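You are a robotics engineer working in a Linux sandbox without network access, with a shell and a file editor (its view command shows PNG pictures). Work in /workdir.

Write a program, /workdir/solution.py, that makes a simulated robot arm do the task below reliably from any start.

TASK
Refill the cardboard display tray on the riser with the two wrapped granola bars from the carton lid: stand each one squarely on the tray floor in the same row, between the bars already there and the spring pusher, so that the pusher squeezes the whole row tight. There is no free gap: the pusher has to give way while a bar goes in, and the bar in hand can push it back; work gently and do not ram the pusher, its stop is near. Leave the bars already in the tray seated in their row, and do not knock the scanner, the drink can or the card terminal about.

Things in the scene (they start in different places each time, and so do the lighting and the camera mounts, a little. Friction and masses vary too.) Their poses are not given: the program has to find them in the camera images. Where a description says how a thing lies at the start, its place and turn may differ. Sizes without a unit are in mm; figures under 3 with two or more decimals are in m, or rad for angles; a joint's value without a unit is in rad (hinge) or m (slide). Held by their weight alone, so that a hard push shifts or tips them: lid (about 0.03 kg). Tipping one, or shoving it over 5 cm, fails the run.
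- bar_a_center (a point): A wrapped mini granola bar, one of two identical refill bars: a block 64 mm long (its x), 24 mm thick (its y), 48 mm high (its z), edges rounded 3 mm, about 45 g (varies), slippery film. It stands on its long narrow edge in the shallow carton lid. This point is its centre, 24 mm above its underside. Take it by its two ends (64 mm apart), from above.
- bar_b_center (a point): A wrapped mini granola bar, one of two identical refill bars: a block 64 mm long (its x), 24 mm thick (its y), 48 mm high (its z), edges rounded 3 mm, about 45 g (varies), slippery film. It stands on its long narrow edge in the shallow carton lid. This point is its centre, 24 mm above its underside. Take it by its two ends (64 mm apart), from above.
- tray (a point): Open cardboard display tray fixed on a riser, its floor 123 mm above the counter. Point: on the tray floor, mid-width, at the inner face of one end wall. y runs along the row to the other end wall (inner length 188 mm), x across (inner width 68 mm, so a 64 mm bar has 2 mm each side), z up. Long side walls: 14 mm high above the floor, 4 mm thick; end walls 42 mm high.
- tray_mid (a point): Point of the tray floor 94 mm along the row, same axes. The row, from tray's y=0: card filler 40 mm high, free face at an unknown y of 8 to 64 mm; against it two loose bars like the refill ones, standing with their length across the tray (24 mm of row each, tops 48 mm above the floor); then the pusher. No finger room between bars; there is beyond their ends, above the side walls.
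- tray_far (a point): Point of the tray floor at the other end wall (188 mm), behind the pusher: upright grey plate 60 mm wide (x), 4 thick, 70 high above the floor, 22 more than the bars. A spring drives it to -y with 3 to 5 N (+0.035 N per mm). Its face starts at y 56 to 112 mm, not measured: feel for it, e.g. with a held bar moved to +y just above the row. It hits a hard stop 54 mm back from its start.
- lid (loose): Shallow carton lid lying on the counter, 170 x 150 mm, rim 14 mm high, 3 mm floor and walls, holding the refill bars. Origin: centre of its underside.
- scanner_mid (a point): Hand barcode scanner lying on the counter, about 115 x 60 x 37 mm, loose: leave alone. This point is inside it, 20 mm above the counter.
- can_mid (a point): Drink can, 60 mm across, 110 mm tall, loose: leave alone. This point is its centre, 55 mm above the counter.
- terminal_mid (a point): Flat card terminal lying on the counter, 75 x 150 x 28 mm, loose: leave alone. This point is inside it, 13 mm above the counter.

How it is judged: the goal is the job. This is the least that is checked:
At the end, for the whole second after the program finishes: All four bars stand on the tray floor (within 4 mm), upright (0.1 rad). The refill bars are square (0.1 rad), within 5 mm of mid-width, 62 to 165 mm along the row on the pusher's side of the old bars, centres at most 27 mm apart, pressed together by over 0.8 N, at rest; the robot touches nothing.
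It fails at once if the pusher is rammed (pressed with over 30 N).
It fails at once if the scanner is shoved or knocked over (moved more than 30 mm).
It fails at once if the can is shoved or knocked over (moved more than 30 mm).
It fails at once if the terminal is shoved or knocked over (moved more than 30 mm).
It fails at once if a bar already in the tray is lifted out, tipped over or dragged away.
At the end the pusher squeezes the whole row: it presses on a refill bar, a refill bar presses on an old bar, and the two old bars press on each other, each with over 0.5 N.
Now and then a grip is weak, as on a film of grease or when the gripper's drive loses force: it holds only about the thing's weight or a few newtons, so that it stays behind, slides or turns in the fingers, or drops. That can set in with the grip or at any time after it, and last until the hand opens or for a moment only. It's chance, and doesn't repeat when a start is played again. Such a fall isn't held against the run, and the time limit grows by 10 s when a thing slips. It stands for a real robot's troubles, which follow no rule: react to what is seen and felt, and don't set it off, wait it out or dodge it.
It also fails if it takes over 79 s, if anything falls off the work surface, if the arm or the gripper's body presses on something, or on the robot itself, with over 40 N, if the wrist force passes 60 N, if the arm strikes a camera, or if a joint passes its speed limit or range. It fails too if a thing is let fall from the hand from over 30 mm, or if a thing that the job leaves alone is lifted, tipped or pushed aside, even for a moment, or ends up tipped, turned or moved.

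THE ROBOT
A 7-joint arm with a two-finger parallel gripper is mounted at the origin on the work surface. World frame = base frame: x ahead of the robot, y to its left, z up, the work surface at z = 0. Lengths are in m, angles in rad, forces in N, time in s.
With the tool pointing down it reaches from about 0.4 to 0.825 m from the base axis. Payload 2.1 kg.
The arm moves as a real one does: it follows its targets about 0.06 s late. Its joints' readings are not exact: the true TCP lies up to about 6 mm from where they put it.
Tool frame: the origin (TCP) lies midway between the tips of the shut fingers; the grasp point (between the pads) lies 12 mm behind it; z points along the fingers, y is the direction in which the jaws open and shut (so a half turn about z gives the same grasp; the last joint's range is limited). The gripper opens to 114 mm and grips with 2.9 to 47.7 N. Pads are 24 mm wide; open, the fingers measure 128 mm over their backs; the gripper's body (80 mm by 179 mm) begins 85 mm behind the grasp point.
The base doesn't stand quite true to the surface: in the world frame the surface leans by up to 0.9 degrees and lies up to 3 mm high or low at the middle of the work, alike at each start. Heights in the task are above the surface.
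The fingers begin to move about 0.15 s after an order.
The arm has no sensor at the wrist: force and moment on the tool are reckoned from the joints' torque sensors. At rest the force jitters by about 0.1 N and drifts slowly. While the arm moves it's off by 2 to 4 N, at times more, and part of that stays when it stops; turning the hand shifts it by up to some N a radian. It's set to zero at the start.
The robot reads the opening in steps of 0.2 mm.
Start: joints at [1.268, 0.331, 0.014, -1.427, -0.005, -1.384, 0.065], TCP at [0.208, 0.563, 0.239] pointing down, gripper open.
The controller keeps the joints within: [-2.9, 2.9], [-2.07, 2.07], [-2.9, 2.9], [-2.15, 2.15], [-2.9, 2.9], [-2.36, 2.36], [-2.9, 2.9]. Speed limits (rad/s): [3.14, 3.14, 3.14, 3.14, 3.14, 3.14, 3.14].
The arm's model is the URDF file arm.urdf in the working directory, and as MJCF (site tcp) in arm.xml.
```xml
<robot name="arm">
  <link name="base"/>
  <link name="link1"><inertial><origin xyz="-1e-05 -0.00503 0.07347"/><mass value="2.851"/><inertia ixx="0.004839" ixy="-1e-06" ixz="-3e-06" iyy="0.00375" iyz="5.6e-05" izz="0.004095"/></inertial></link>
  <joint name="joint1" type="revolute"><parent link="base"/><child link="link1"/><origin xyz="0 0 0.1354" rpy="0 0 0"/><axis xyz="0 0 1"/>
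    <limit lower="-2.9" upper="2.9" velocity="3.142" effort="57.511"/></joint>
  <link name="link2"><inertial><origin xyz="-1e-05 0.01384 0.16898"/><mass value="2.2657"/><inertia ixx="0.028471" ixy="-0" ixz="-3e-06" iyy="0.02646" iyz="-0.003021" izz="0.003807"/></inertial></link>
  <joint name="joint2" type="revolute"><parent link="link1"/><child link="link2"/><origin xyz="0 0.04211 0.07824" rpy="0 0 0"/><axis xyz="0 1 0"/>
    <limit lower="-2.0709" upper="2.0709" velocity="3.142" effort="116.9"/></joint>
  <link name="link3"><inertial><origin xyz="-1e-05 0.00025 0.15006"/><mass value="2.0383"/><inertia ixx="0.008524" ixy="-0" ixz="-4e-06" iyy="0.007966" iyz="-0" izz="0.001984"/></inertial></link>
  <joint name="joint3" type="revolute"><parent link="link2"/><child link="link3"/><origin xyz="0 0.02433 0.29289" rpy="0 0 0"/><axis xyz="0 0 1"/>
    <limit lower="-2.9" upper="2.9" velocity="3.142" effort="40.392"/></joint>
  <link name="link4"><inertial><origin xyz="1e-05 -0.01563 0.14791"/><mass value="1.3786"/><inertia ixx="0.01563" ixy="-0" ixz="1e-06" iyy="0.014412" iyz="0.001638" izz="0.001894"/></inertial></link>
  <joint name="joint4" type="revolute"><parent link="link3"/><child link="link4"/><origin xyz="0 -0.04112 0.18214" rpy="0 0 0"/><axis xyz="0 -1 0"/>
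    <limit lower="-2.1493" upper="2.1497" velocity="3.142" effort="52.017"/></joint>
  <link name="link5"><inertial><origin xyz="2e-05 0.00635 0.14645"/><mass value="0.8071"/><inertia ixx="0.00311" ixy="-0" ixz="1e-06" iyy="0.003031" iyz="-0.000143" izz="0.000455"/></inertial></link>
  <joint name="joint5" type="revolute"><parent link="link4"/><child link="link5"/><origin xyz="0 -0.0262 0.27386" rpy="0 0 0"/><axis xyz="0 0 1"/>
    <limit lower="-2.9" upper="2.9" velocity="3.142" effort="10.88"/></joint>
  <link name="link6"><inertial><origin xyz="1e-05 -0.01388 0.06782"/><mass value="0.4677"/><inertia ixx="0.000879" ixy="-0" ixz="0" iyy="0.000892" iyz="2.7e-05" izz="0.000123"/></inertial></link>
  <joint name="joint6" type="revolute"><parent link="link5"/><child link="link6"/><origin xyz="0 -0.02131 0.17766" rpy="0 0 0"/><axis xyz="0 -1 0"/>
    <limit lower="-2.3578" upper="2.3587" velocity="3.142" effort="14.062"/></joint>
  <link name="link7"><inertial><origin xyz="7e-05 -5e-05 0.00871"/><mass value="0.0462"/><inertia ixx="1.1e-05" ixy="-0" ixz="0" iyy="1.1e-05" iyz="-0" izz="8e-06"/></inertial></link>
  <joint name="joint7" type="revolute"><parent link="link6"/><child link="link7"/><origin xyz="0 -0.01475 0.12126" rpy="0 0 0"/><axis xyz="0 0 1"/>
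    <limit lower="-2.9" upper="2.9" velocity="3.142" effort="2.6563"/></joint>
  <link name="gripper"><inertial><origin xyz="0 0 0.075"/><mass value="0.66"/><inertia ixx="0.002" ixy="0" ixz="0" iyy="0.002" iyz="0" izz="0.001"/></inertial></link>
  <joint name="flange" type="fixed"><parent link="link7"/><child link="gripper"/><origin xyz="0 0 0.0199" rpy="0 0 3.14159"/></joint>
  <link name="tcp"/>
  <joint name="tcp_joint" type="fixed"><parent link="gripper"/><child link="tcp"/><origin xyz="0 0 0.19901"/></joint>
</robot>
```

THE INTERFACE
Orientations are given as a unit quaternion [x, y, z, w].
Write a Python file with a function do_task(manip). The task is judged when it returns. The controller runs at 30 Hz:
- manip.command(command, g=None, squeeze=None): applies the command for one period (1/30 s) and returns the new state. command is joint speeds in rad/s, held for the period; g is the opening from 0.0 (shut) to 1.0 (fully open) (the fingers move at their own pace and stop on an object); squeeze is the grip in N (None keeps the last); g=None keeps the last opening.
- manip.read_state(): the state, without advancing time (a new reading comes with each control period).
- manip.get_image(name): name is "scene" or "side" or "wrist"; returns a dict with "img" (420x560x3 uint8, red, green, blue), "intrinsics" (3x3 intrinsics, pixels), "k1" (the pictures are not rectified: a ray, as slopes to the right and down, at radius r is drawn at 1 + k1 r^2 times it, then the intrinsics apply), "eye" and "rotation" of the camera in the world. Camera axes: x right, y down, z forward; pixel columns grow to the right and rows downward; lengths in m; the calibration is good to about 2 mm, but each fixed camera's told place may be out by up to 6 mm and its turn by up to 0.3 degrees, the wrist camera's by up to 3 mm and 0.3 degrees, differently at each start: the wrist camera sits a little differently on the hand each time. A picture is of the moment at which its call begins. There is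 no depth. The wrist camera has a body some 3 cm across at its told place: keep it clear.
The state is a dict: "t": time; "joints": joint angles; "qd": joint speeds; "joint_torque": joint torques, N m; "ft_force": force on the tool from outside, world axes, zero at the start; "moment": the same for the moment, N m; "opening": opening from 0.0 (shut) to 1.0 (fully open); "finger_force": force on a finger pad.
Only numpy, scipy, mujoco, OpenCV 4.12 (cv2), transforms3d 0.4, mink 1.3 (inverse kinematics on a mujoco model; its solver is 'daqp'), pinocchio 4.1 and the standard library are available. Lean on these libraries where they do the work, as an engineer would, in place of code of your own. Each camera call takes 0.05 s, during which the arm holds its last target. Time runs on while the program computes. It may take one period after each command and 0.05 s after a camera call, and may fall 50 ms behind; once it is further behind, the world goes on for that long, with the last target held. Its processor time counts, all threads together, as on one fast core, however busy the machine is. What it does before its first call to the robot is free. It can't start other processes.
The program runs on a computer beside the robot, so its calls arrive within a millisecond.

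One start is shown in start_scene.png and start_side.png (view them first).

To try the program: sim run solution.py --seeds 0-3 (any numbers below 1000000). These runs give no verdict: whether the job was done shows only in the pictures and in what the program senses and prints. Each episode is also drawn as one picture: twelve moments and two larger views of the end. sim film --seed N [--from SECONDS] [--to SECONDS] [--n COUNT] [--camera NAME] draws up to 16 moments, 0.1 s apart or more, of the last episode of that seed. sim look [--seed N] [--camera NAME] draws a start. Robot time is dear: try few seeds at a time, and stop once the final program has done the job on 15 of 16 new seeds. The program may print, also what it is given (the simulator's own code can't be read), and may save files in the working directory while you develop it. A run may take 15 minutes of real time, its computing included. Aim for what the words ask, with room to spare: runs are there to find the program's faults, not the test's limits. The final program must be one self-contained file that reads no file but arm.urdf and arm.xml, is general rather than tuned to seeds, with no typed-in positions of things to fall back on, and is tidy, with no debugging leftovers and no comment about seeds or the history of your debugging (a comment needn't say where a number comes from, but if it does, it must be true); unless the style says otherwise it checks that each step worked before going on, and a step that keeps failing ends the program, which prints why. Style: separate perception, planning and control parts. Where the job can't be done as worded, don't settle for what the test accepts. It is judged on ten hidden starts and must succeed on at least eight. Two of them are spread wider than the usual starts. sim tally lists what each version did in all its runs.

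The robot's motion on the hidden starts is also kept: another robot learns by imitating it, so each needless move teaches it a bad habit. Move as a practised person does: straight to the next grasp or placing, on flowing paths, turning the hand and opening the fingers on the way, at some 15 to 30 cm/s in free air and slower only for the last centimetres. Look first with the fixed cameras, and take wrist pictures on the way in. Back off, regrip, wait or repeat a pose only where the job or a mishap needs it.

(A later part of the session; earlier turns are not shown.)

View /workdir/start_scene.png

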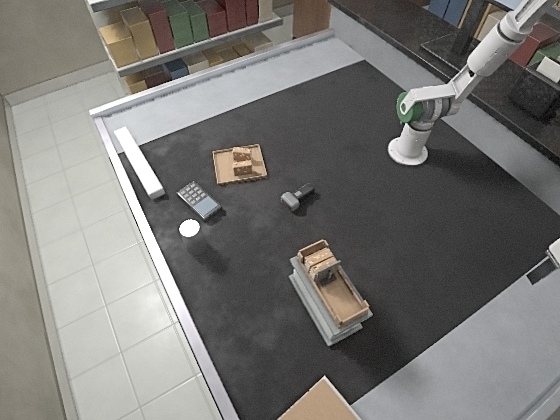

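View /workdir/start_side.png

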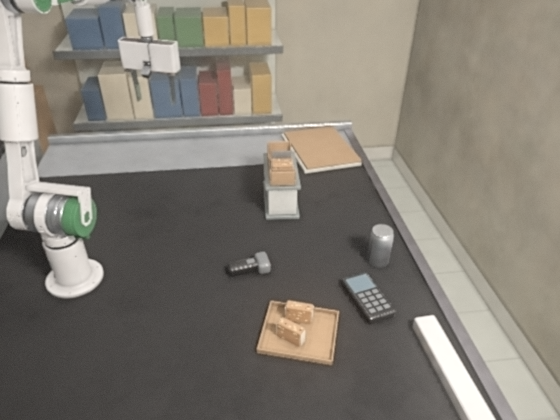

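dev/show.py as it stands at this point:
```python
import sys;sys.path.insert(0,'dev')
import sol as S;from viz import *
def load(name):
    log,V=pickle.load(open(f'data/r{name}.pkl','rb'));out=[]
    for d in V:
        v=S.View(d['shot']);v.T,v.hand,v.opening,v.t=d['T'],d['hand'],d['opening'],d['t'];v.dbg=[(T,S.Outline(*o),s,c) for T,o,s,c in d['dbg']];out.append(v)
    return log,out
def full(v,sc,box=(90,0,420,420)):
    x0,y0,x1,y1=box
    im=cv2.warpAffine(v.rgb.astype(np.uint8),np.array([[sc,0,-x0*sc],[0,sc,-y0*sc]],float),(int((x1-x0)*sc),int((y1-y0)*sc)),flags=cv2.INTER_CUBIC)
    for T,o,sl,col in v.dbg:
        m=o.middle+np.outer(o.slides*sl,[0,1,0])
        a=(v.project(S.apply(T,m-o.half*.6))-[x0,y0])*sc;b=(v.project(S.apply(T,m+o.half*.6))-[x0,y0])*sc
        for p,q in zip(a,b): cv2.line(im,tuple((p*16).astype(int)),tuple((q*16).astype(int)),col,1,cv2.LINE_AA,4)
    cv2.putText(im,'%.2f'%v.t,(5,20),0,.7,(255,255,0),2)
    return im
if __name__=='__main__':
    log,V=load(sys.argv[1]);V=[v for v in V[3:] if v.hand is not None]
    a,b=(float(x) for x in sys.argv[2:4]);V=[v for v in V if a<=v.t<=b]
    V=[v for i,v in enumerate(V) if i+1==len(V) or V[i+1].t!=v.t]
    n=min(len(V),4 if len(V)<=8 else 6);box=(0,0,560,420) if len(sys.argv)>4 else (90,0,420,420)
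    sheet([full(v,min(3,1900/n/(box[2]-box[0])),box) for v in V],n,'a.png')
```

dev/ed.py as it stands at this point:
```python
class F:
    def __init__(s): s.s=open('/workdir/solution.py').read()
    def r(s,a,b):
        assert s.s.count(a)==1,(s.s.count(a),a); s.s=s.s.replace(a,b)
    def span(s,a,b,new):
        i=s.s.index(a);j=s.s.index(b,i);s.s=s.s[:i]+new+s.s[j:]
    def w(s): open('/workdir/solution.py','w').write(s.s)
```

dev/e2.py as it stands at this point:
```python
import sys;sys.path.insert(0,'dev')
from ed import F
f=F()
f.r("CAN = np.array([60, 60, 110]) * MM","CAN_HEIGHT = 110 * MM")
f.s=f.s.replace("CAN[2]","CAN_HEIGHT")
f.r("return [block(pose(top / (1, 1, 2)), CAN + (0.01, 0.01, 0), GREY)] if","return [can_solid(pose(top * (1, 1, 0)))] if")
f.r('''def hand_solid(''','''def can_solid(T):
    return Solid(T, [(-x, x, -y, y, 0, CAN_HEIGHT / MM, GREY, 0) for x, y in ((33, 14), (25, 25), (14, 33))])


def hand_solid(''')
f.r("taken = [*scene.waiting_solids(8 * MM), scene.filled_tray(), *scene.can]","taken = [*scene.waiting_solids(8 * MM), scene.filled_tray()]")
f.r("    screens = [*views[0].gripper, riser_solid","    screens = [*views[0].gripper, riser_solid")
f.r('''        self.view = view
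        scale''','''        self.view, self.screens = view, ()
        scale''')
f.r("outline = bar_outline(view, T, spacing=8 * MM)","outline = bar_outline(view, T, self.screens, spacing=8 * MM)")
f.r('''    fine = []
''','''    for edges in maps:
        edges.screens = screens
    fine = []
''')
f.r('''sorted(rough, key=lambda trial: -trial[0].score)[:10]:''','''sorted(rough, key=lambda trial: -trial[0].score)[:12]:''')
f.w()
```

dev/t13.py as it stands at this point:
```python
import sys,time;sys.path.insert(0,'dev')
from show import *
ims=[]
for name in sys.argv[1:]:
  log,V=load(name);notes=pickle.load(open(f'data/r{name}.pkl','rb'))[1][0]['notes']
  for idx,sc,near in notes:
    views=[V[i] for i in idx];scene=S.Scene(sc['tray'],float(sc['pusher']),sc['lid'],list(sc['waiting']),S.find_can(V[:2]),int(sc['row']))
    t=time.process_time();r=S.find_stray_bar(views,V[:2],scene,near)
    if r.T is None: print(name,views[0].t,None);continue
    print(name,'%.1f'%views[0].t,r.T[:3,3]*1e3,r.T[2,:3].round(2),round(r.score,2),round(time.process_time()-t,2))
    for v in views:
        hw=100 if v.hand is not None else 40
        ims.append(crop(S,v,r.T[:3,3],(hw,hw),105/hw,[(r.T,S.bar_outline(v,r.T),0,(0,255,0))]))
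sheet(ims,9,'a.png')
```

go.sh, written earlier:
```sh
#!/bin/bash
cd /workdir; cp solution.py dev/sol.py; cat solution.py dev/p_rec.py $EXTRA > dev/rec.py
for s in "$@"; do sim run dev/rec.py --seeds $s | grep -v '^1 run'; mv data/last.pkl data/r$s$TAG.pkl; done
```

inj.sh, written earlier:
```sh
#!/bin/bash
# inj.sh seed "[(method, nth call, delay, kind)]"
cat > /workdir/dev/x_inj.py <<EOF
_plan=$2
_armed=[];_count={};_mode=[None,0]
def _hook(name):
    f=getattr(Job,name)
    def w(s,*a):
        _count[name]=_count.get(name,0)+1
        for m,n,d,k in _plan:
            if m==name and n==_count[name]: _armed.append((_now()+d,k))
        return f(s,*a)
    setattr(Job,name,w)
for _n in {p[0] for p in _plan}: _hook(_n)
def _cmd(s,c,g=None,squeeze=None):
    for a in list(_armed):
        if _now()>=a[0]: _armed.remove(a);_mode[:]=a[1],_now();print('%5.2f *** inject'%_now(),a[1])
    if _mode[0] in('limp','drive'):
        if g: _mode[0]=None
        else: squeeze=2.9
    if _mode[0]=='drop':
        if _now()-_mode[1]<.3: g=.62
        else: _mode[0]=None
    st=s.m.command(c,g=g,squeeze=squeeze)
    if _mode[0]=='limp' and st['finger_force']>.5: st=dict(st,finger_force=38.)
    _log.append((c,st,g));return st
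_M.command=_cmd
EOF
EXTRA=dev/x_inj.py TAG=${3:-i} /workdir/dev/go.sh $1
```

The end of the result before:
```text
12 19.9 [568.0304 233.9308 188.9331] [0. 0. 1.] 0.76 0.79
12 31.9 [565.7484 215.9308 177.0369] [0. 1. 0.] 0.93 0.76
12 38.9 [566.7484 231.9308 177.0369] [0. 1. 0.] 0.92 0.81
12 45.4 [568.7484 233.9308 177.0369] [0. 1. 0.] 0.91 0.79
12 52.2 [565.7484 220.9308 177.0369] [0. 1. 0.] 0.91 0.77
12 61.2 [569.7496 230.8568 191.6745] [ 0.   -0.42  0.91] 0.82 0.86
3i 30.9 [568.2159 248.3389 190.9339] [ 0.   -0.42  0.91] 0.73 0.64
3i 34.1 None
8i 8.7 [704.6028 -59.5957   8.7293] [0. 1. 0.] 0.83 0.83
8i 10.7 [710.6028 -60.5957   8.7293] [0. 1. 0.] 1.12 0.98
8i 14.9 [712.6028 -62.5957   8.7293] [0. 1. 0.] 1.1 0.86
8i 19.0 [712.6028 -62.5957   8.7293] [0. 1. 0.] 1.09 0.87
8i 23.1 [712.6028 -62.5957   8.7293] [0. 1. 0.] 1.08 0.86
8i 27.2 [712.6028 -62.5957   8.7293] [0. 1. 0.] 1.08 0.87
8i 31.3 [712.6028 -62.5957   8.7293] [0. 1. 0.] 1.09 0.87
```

```bash
cd /workdir && cat > dev/t15.py <<'EOF'
import sys,time;sys.path.insert(0,'dev')
from show import *
name='3i'
log,V=load(name);notes=pickle.load(open(f'data/r{name}.pkl','rb'))[1][0]['notes']
idx,sc,near=notes[0]
views=[V[i] for i in idx];scene=S.Scene(sc['tray'],float(sc['pusher']),sc['lid'],list(sc['waiting']),[],int(sc['row']))
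print(scene.pusher,scene.row,scene.in_tray(np.array([568.2159,248.3389,190.9339])*1e-3))
maps=[S.EdgeMap(v,near,.35) for v in views]
screens=[*views[0].gripper,scene.filled_tray()]
for m in maps:m.screens=screens
ims=[]
for p in (0,-25,25):
  R=S.turn('z',S.heading(scene.tray[:3,0]))@S.turn('x',np.radians(p));c=S.apply(scene.tray,(0,scene.pusher-.014,.048+S.resting_height(R)))
  T,s=S.best_bars(maps,[R],S.level_grid(c,(.008,.008),.001,c[2]))[0]
  print(p,scene.in_tray(T[:3,3]),s,[m.bar_scores(R,T[None,:3,3]) for m in maps],S.patchiness(views[0],T,screens))
  for v in views:
        hw=100 if v.hand is not None else 40
        ims.append(crop(S,v,T[:3,3],(hw,hw),200/hw,[(T,S.bar_outline(v,T,screens),0,(0,255,0))]))
sheet(ims,3,'a.png')
EOF
python dev/t15.py
```

View /workdir/pics/a.png

```text
0.08068058412652446 2 [-0.0005  0.0667  0.0738]
0 [-0.0009  0.0687  0.072 ] 0.6460046370824178 [array([0.948], dtype=float32), array([0.]), array([0.9942], dtype=float32)] 0.16311440856296486
-25 [0.     0.0677 0.0738] 0.8711946606636047 [array([0.9138], dtype=float32), array([0.7932], dtype=float32), array([0.9071], dtype=float32)] 0.2079129218911678
25 [0.0013 0.0736 0.0738] 0.7559185028076172 [array([0.7255], dtype=float32), array([0.6038], dtype=float32), array([0.9046], dtype=float32)] 0.751968015459542
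```

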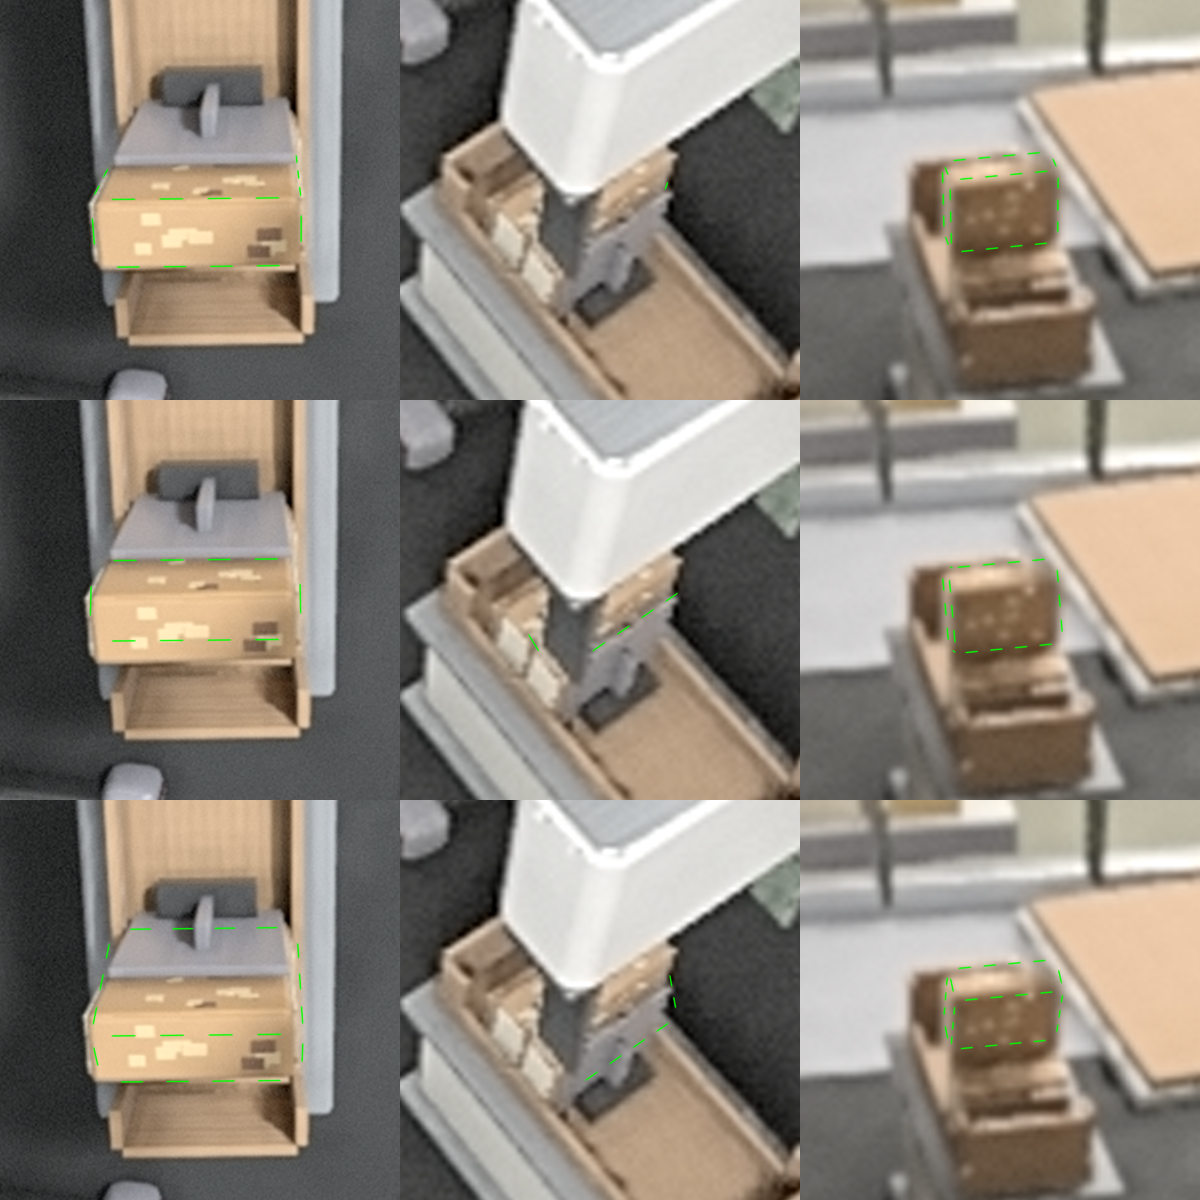

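```bash
cd /workdir && cat > dev/e2.py <<'EOF'
import sys;sys.path.insert(0,'dev')
from ed import F
f=F()
f.r("    screens = [*views[0].gripper, riser_solid","    screens = [riser_solid")
f.r('''        return [(Sighting(T, plausibility(T, score)), place[2], pitch)
                for T, score in best_bars(maps,''','''        past_hand = [edges for edges in maps if in_sight(edges.view, place + [(0, 0, 0.035)], views[0].gripper)[0]]
        return [(Sighting(T, plausibility(T, score)), place[2], pitch)
                for T, score in best_bars(past_hand if len(past_hand) > 1 else maps,''')
f.r("maps, [turn(\"z\", yaw) @ lean for yaw in yaws], centres, count)]","maps, rotations, centres, count)]")
f.r('''        centres = level_grid(place, (reach''','''        rotations = [turn("z", yaw) @ lean for yaw in yaws]
        centres = level_grid(place, (reach''')
f.w()
EOF
python dev/e2.py && dev/go.sh && python dev/t13.py 12 3i 8i && dev/inj.sh 21 "[('lower_into_gap',1,0.55,'limp'),('carry',2,0.45,'drop')]"
```

```text
12 19.9 [568.0304 233.9308 188.9331] [0. 0. 1.] 0.76 0.79
12 31.9 [565.7484 215.9308 177.0369] [0. 1. 0.] 0.93 0.78
12 38.9 [566.7484 231.9308 177.0369] [0. 1. 0.] 0.92 0.85
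12 45.4 [568.7484 233.9308 177.0369] [0. 1. 0.] 0.91 0.8
12 52.2 [565.7484 220.9308 177.0369] [0. 1. 0.] 0.91 0.8
12 61.2 [569.7496 230.8568 191.6745] [ 0.   -0.42  0.91] 0.82 0.85
3i 30.9 [569.2159 250.3389 189.0978] [0. 0. 1.] 0.91 0.59
3i 34.1 None
8i 8.7 [713.6028 -68.5957   8.7293] [0. 1. 0.] 0.86 0.72
8i 10.7 [710.6028 -60.5957   8.7293] [0. 1. 0.] 1.12 0.97
8i 14.9 [712.6028 -62.5957   8.7293] [0. 1. 0.] 1.1 0.89
8i 19.0 [712.6028 -62.5957   8.7293] [0. 1. 0.] 1.09 0.88
8i 23.1 [712.6028 -62.5957   8.7293] [0. 1. 0.] 1.08 0.88
8i 27.2 [712.6028 -62.5957   8.7293] [0. 1. 0.] 1.08 0.87
8i 31.3 [712.6028 -62.5957   8.7293] [0. 1. 0.] 1.09 0.87
seed 21: ran (31.65 s, 1.98 s of it while the program computed)
  peaks (forces smoothed over 0.04 s; joint_speed as a share of its limit): {'wrist_N': 12.08, 'joint_speed': 0.22}
  printed:
     3.73   refine_bar [ 608.63  -127.144   24.902] d [-1.346 -1.459] 0.66
     5.02   held [ 0.318 -0.098 -3.105] lean 0.0 yaw -0.6 roll 0.0 exp [-0.046 -0.359 -3.105] open 64.2
     6.80   fit_tray [511.353 197.05  120.902] 72.75 pusher 110.0 (exp 110.0) sup 0.92
     6.80     like 0.97 at 0.00
     7.88     like 0.94 at 0.00
     7.88   fit_tray [510.365 197.052 117.496] 72.87 pusher 111.7 (exp 110.0) sup 0.80
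     8.87     like 0.90 at 0.00
     9.28     like 0.89 at 0.00
     9.28   fit_tray [509.653 196.293 116.893] 72.82 pusher 138.5 (exp 139.1) sup 0.78
     9.70     like 0.86 at -0.25
     9.85 *** inject limp
    10.78   lower True [ 0.063  6.815 -1.389] held [ 0.318 -0.098 -3.105] open 64.4
    11.65   fit_tray [510.24  196.819 115.55 ] 72.97 pusher 135.8 (exp 135.7) sup 0.87
     11.7 s: 3 bars stand in the row
    13.97   refine_bar [ 570.785 -184.497   24.548] d [1.322 3.029] 0.71
    15.25   held [ 0.547 -0.159 -2.923] lean 0.0 yaw 0.4 roll 0.0 exp [ 0.297 -0.271 -2.922] open 64.2
    15.70 *** inject drop
     15.9 s: the grip has gone weak
    16.20     like 0.16 at -4.50
    16.20   follow [11.047 -0.159 12.   ] lean -16.0 yaw 0.4 roll 0.1
    17.69   fit_tray [510.365 197.052 117.496] 72.87 pusher 135.7 (exp 135.7) sup 0.00
    19.04   stray (array([ 608.047, -182.416,   24.548]), array([0., 0., 1.]), np.float64(0.91))
    21.28   refine_bar [ 609.82  -181.145   24.548] d [1.773 1.271] 0.70
    23.03   held [ 0.606 -0.164 -2.731] lean 0.0 yaw 0.6 roll 0.0 exp [ 0.229 -0.168 -2.73 ] open 64.2
    25.02     like 0.98 at 0.00
    26.23     like 0.96 at 0.00
    26.23   fit_tray [510.145 197.023 117.29 ] 72.85 pusher 135.8 (exp 135.7) sup 0.77
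    27.18     like 0.95 at -0.25
    27.70     like 0.94 at -0.25
    27.70   fit_tray [509.821 196.514 116.436] 72.94 pusher 161.4 (exp 161.9) sup 0.74
    28.12     like 0.89 at -0.25
    29.13   lower True [-0.662  4.215  0.326] held [ 0.606 -0.164 -2.731] open 64.2
    30.00   fit_tray [509.865 196.29  114.939] 72.94 pusher 160.3 (exp 159.8) sup 0.75
     30.0 s: 4 bars stand in the row
seed 21 drawn, picture: /workdir/pics/film_49_21.png
```

```bash
cd /workdir && cat > dev/e2.py <<'EOF'
import sys;sys.path.insert(0,'dev')
from ed import F
f=F()
f.r('''        view = self.track_bar()
        fit =''','''        view = self.track_bar()
        if not self.holding():
            return None
        fit =''')
f.w()
EOF
python dev/e2.py && dev/inj.sh 22 "[('carry',1,0.95,'drop'),('lower_into_gap',2,0.2,'limp')]"
```

```text
seed 22: ran (55.74 s, 4.34 s of it while the program computed)
  peaks (forces smoothed over 0.04 s; joint_speed as a share of its limit): {'wrist_N': 12.53, 'joint_speed': 0.52}
  printed:
     3.72   refine_bar [ 537.492 -177.557   24.793] d [0.832 1.444] 0.68
     5.00   held [-0.136 -0.004 -3.315] lean 0.0 yaw 0.6 roll -0.0 exp [ 0.105 -0.09  -3.315] open 64.2
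     5.95 *** inject drop
      6.5 s: the bar has left the fingers
     8.25   stray (array([435.14 , -64.454,   9.793]), array([0., 1., 0.]), np.float64(0.69))
    11.41   refine_bar [435.599 -69.564   9.793] d [ 0.459 -5.111] 1.12
    13.16   held [-0.039 -0.094 -2.911] lean -62.0 yaw -0.1 roll 0.0 exp [ 0.034  0.067 -2.95 ] open 64.0
    14.64   fit_tray [565.995  87.15  120.793] 95.22 pusher 113.0 (exp 113.0) sup 0.83
    14.64     like 0.69 at 0.00
     14.6 s: the bar doesn't sit square in the fingers
    15.03     like 0.93 at 0.00
    15.34     like 0.93 at 0.00
    15.34   fit_tray [566.156  87.48  120.793] 95.82 pusher 113.0 (exp 113.0) sup 0.81
    15.34   fit_tray [566.22   86.876 117.839] 95.72 pusher 113.0 (exp 113.0) sup 0.87
    17.43   lower True [  0.407 -38.464  47.063] held [-0.039 -0.094 -2.911] open 64.0
    18.73   recognise (array([0., 6., 0.]), array([0.595]))
    19.32   held [-0.624  0.041 -2.741] lean 0.0 yaw 0.2 roll 0.1 exp [ 0.165 -1.373 -2.742] open 64.2
    19.88     like 0.81 at 0.25
    20.32     like 0.85 at 0.00
    20.32   fit_tray [565.483  86.5   117.538] 95.60 pusher 112.1 (exp 113.0) sup 0.80
    21.27     like 0.46 at -0.50
    21.66     like 0.62 at -0.50
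    21.66   fit_tray [565.328  85.342 116.688] 95.50 pusher 137.2 (exp 139.8) sup 0.78
    21.88     like 0.60 at -0.50
    21.88   fit_tray [565.513  85.47  117.526] 95.60 pusher 138.8 (exp 138.7) sup 0.80
    22.29     like 0.43 at -0.50
    23.34   lower True [ 0.042  7.278 -0.079] held [-0.624  0.041 -2.741] open 64.2
    24.21   fit_tray [566.004  85.592 112.369] 95.68 pusher 135.6 (exp 136.1) sup 0.80
     24.2 s: 3 bars stand in the row
    26.36   refine_bar [ 543.471 -240.429   24.033] d [2.598 2.653] 0.77
    27.64   held [-1.422 -0.169 -2.884] lean 0.0 yaw 0.6 roll 0.0 exp [ 0.363 -0.067 -2.885] open 64.2
    29.36     like 0.93 at 0.00
    30.61     like 0.93 at 0.00
    30.61   fit_tray [565.158  86.504 117.826] 95.51 pusher 136.1 (exp 136.1) sup 0.80
    31.59     like 0.91 at -0.25
    32.11     like 0.91 at -0.25
    32.11   fit_tray [565.144  85.82  115.925] 95.52 pusher 162.5 (exp 162.1) sup 0.80
    32.33 *** inject limp
    32.52     like 0.32 at 7.50
     32.5 s: the bar has moved in the fingers
    32.74     like 0.21 at -6.25
    32.74   follow [-19.922  -0.169 -12.   ] lean -88.0 yaw 0.0 roll 0.6
    34.18     like 0.30 at 2.75
    34.18   follow [-15.422  -0.169 -21.   ] lean -101.0 yaw -0.1 roll 0.6
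    34.18   fit_tray [566.702  85.309 117.826] 95.94 pusher 137.8 (exp 136.1) sup 0.69
    34.18   fit_tray [565.736  85.111 116.689] 95.69 pusher 137.4 (exp 137.8) sup 0.77
    35.71   lower True [  0.36  -40.43   33.864] held [-15.422  -0.169 -21.   ] open 64.2
    36.98   stray (array([555.588, 194.953, 176.689]), array([0., 1., 0.]), np.float64(0.87))
    38.58   refine_bar [556.736 194.674 176.689] d [ 1.148 -0.279] 0.83
    40.29   held [-1.857 -0.312 -1.902] lean -62.0 yaw -0.5 roll 0.3 exp [-0.543  0.081 -2.6  ] open 64.0
    41.14     like 0.64 at 0.00
     41.1 s: the bar doesn't sit square in the fingers
    41.33     like 0.62 at 0.00
    41.64     like 0.61 at 0.00
    41.64   fit_tray [565.478  86.511 116.689] 95.58 pusher 135.8 (exp 137.4) sup 0.89
    41.64   fit_tray [565.51   86.512 116.826] 95.59 pusher 135.8 (exp 135.8) sup 0.88
    43.69   lower True [  0.343 -38.15   47.922] held [-1.857 -0.312 -1.902] open 64.0
    44.99   recognise None
    45.88   stray (array([554.721, 193.778, 188.826]), array([0., 0., 1.]), np.float64(0.87))
    47.31   refine_bar [555.987 193.584 188.826] d [ 1.266 -0.194] 0.65
    49.02   held [ 0.58  -0.348 -2.868] lean 0.0 yaw -0.0 roll 0.0 exp [-0.001 -0.185 -2.868] open 64.2
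    49.54     like 0.99 at 0.00
    49.99     like 0.99 at 0.00
    49.99   fit_tray [565.469  86.503 118.055] 95.63 pusher 136.3 (exp 135.8) sup 0.76
    50.98     like 0.95 at 0.00
    51.46     like 0.95 at 0.00
    51.46   fit_tray [565.336  85.932 116.146] 95.61 pusher 161.4 (exp 162.1) sup 0.70
    51.67     like 0.95 at 0.00
    51.67   fit_tray [565.14   85.929 116.678] 95.51 pusher 162.3 (exp 162.2) sup 0.84
    52.09     like 0.93 at 0.00
    53.14   lower True [-1.613  5.396 -1.621] held [ 0.58  -0.348 -2.868] open 64.2
    54.01   fit_tray [565.868  85.627 113.117] 95.69 pusher 159.9 (exp 160.3) sup 0.79
     54.0 s: 4 bars stand in the row
seed 22 drawn, picture: /workdir/pics/film_50_22.png
```

View /workdir/pics/film_50_22.png

```bash
cd /workdir && python dev/show.py 22i 18 37; cat dev/show.py | tail -15
```

View /workdir/pics/a.png

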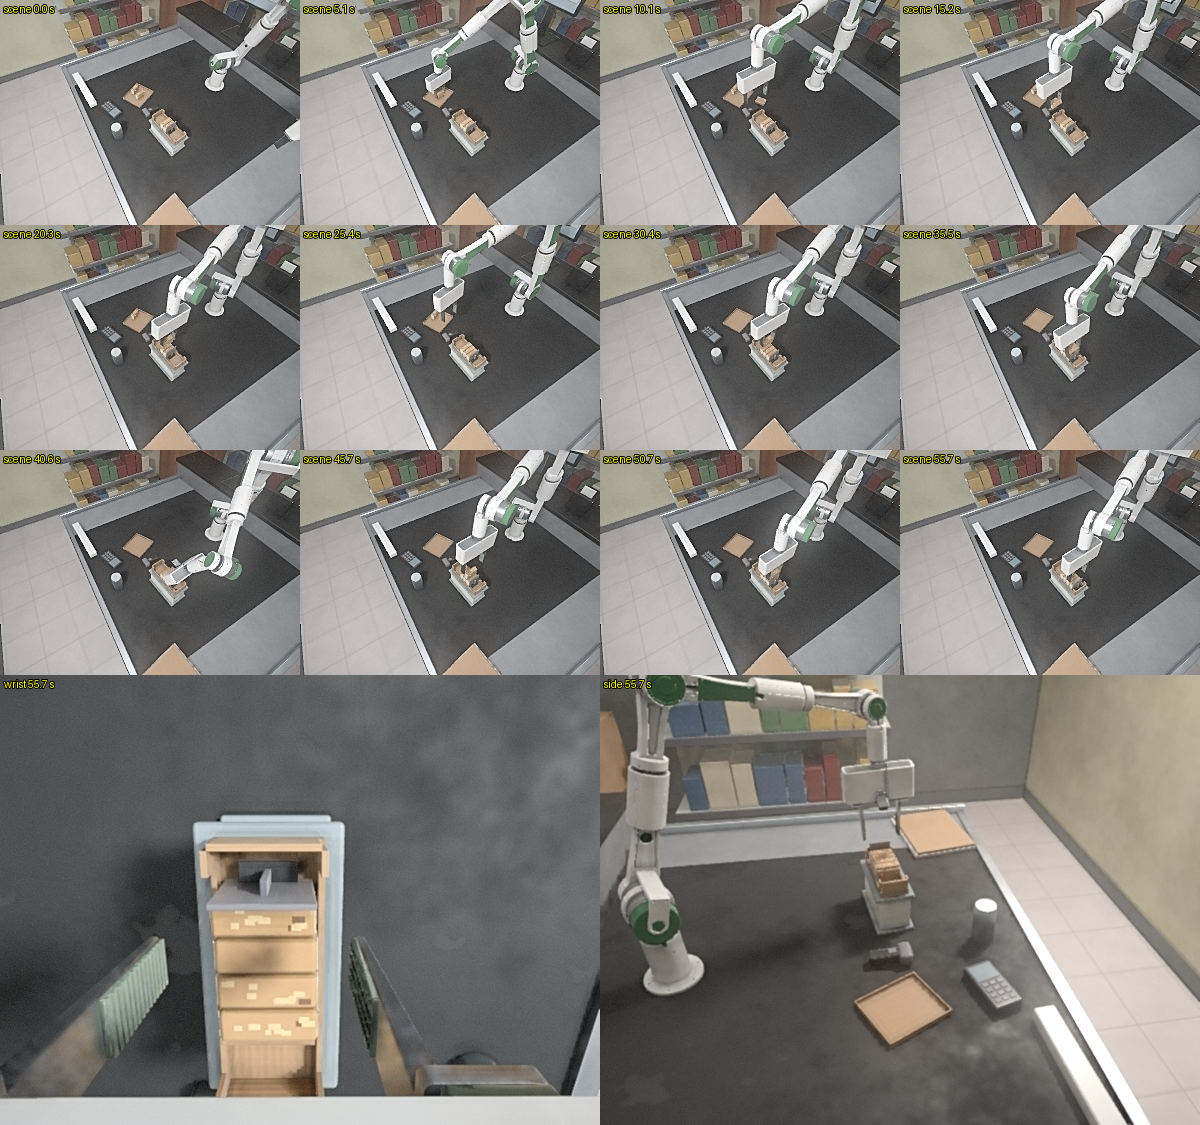

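```text
def full(v,sc,box=(90,0,420,420)):
    x0,y0,x1,y1=box
    im=cv2.warpAffine(v.rgb.astype(np.uint8),np.array([[sc,0,-x0*sc],[0,sc,-y0*sc]],float),(int((x1-x0)*sc),int((y1-y0)*sc)),flags=cv2.INTER_CUBIC)
    for T,o,sl,col in v.dbg:
        m=o.middle+np.outer(o.slides*sl,[0,1,0])
        a=(v.project(S.apply(T,m-o.half*.6))-[x0,y0])*sc;b=(v.project(S.apply(T,m+o.half*.6))-[x0,y0])*sc
        for p,q in zip(a,b): cv2.line(im,tuple((p*16).astype(int)),tuple((q*16).astype(int)),col,1,cv2.LINE_AA,4)
    cv2.putText(im,'%.2f'%v.t,(5,20),0,.7,(255,255,0),2)
    return im
if __name__=='__main__':
    log,V=load(sys.argv[1]);V=[v for v in V[3:] if v.hand is not None]
    a,b=(float(x) for x in sys.argv[2:4]);V=[v for v in V if a<=v.t<=b]
    V=[v for i,v in enumerate(V) if i+1==len(V) or V[i+1].t!=v.t]
    n=min(len(V),4 if len(V)<=8 else 6);box=(0,0,560,420) if len(sys.argv)>4 else (90,0,420,420)
    sheet([full(v,min(3,1900/n/(box[2]-box[0])),box) for v in V],n,'a.png')
```

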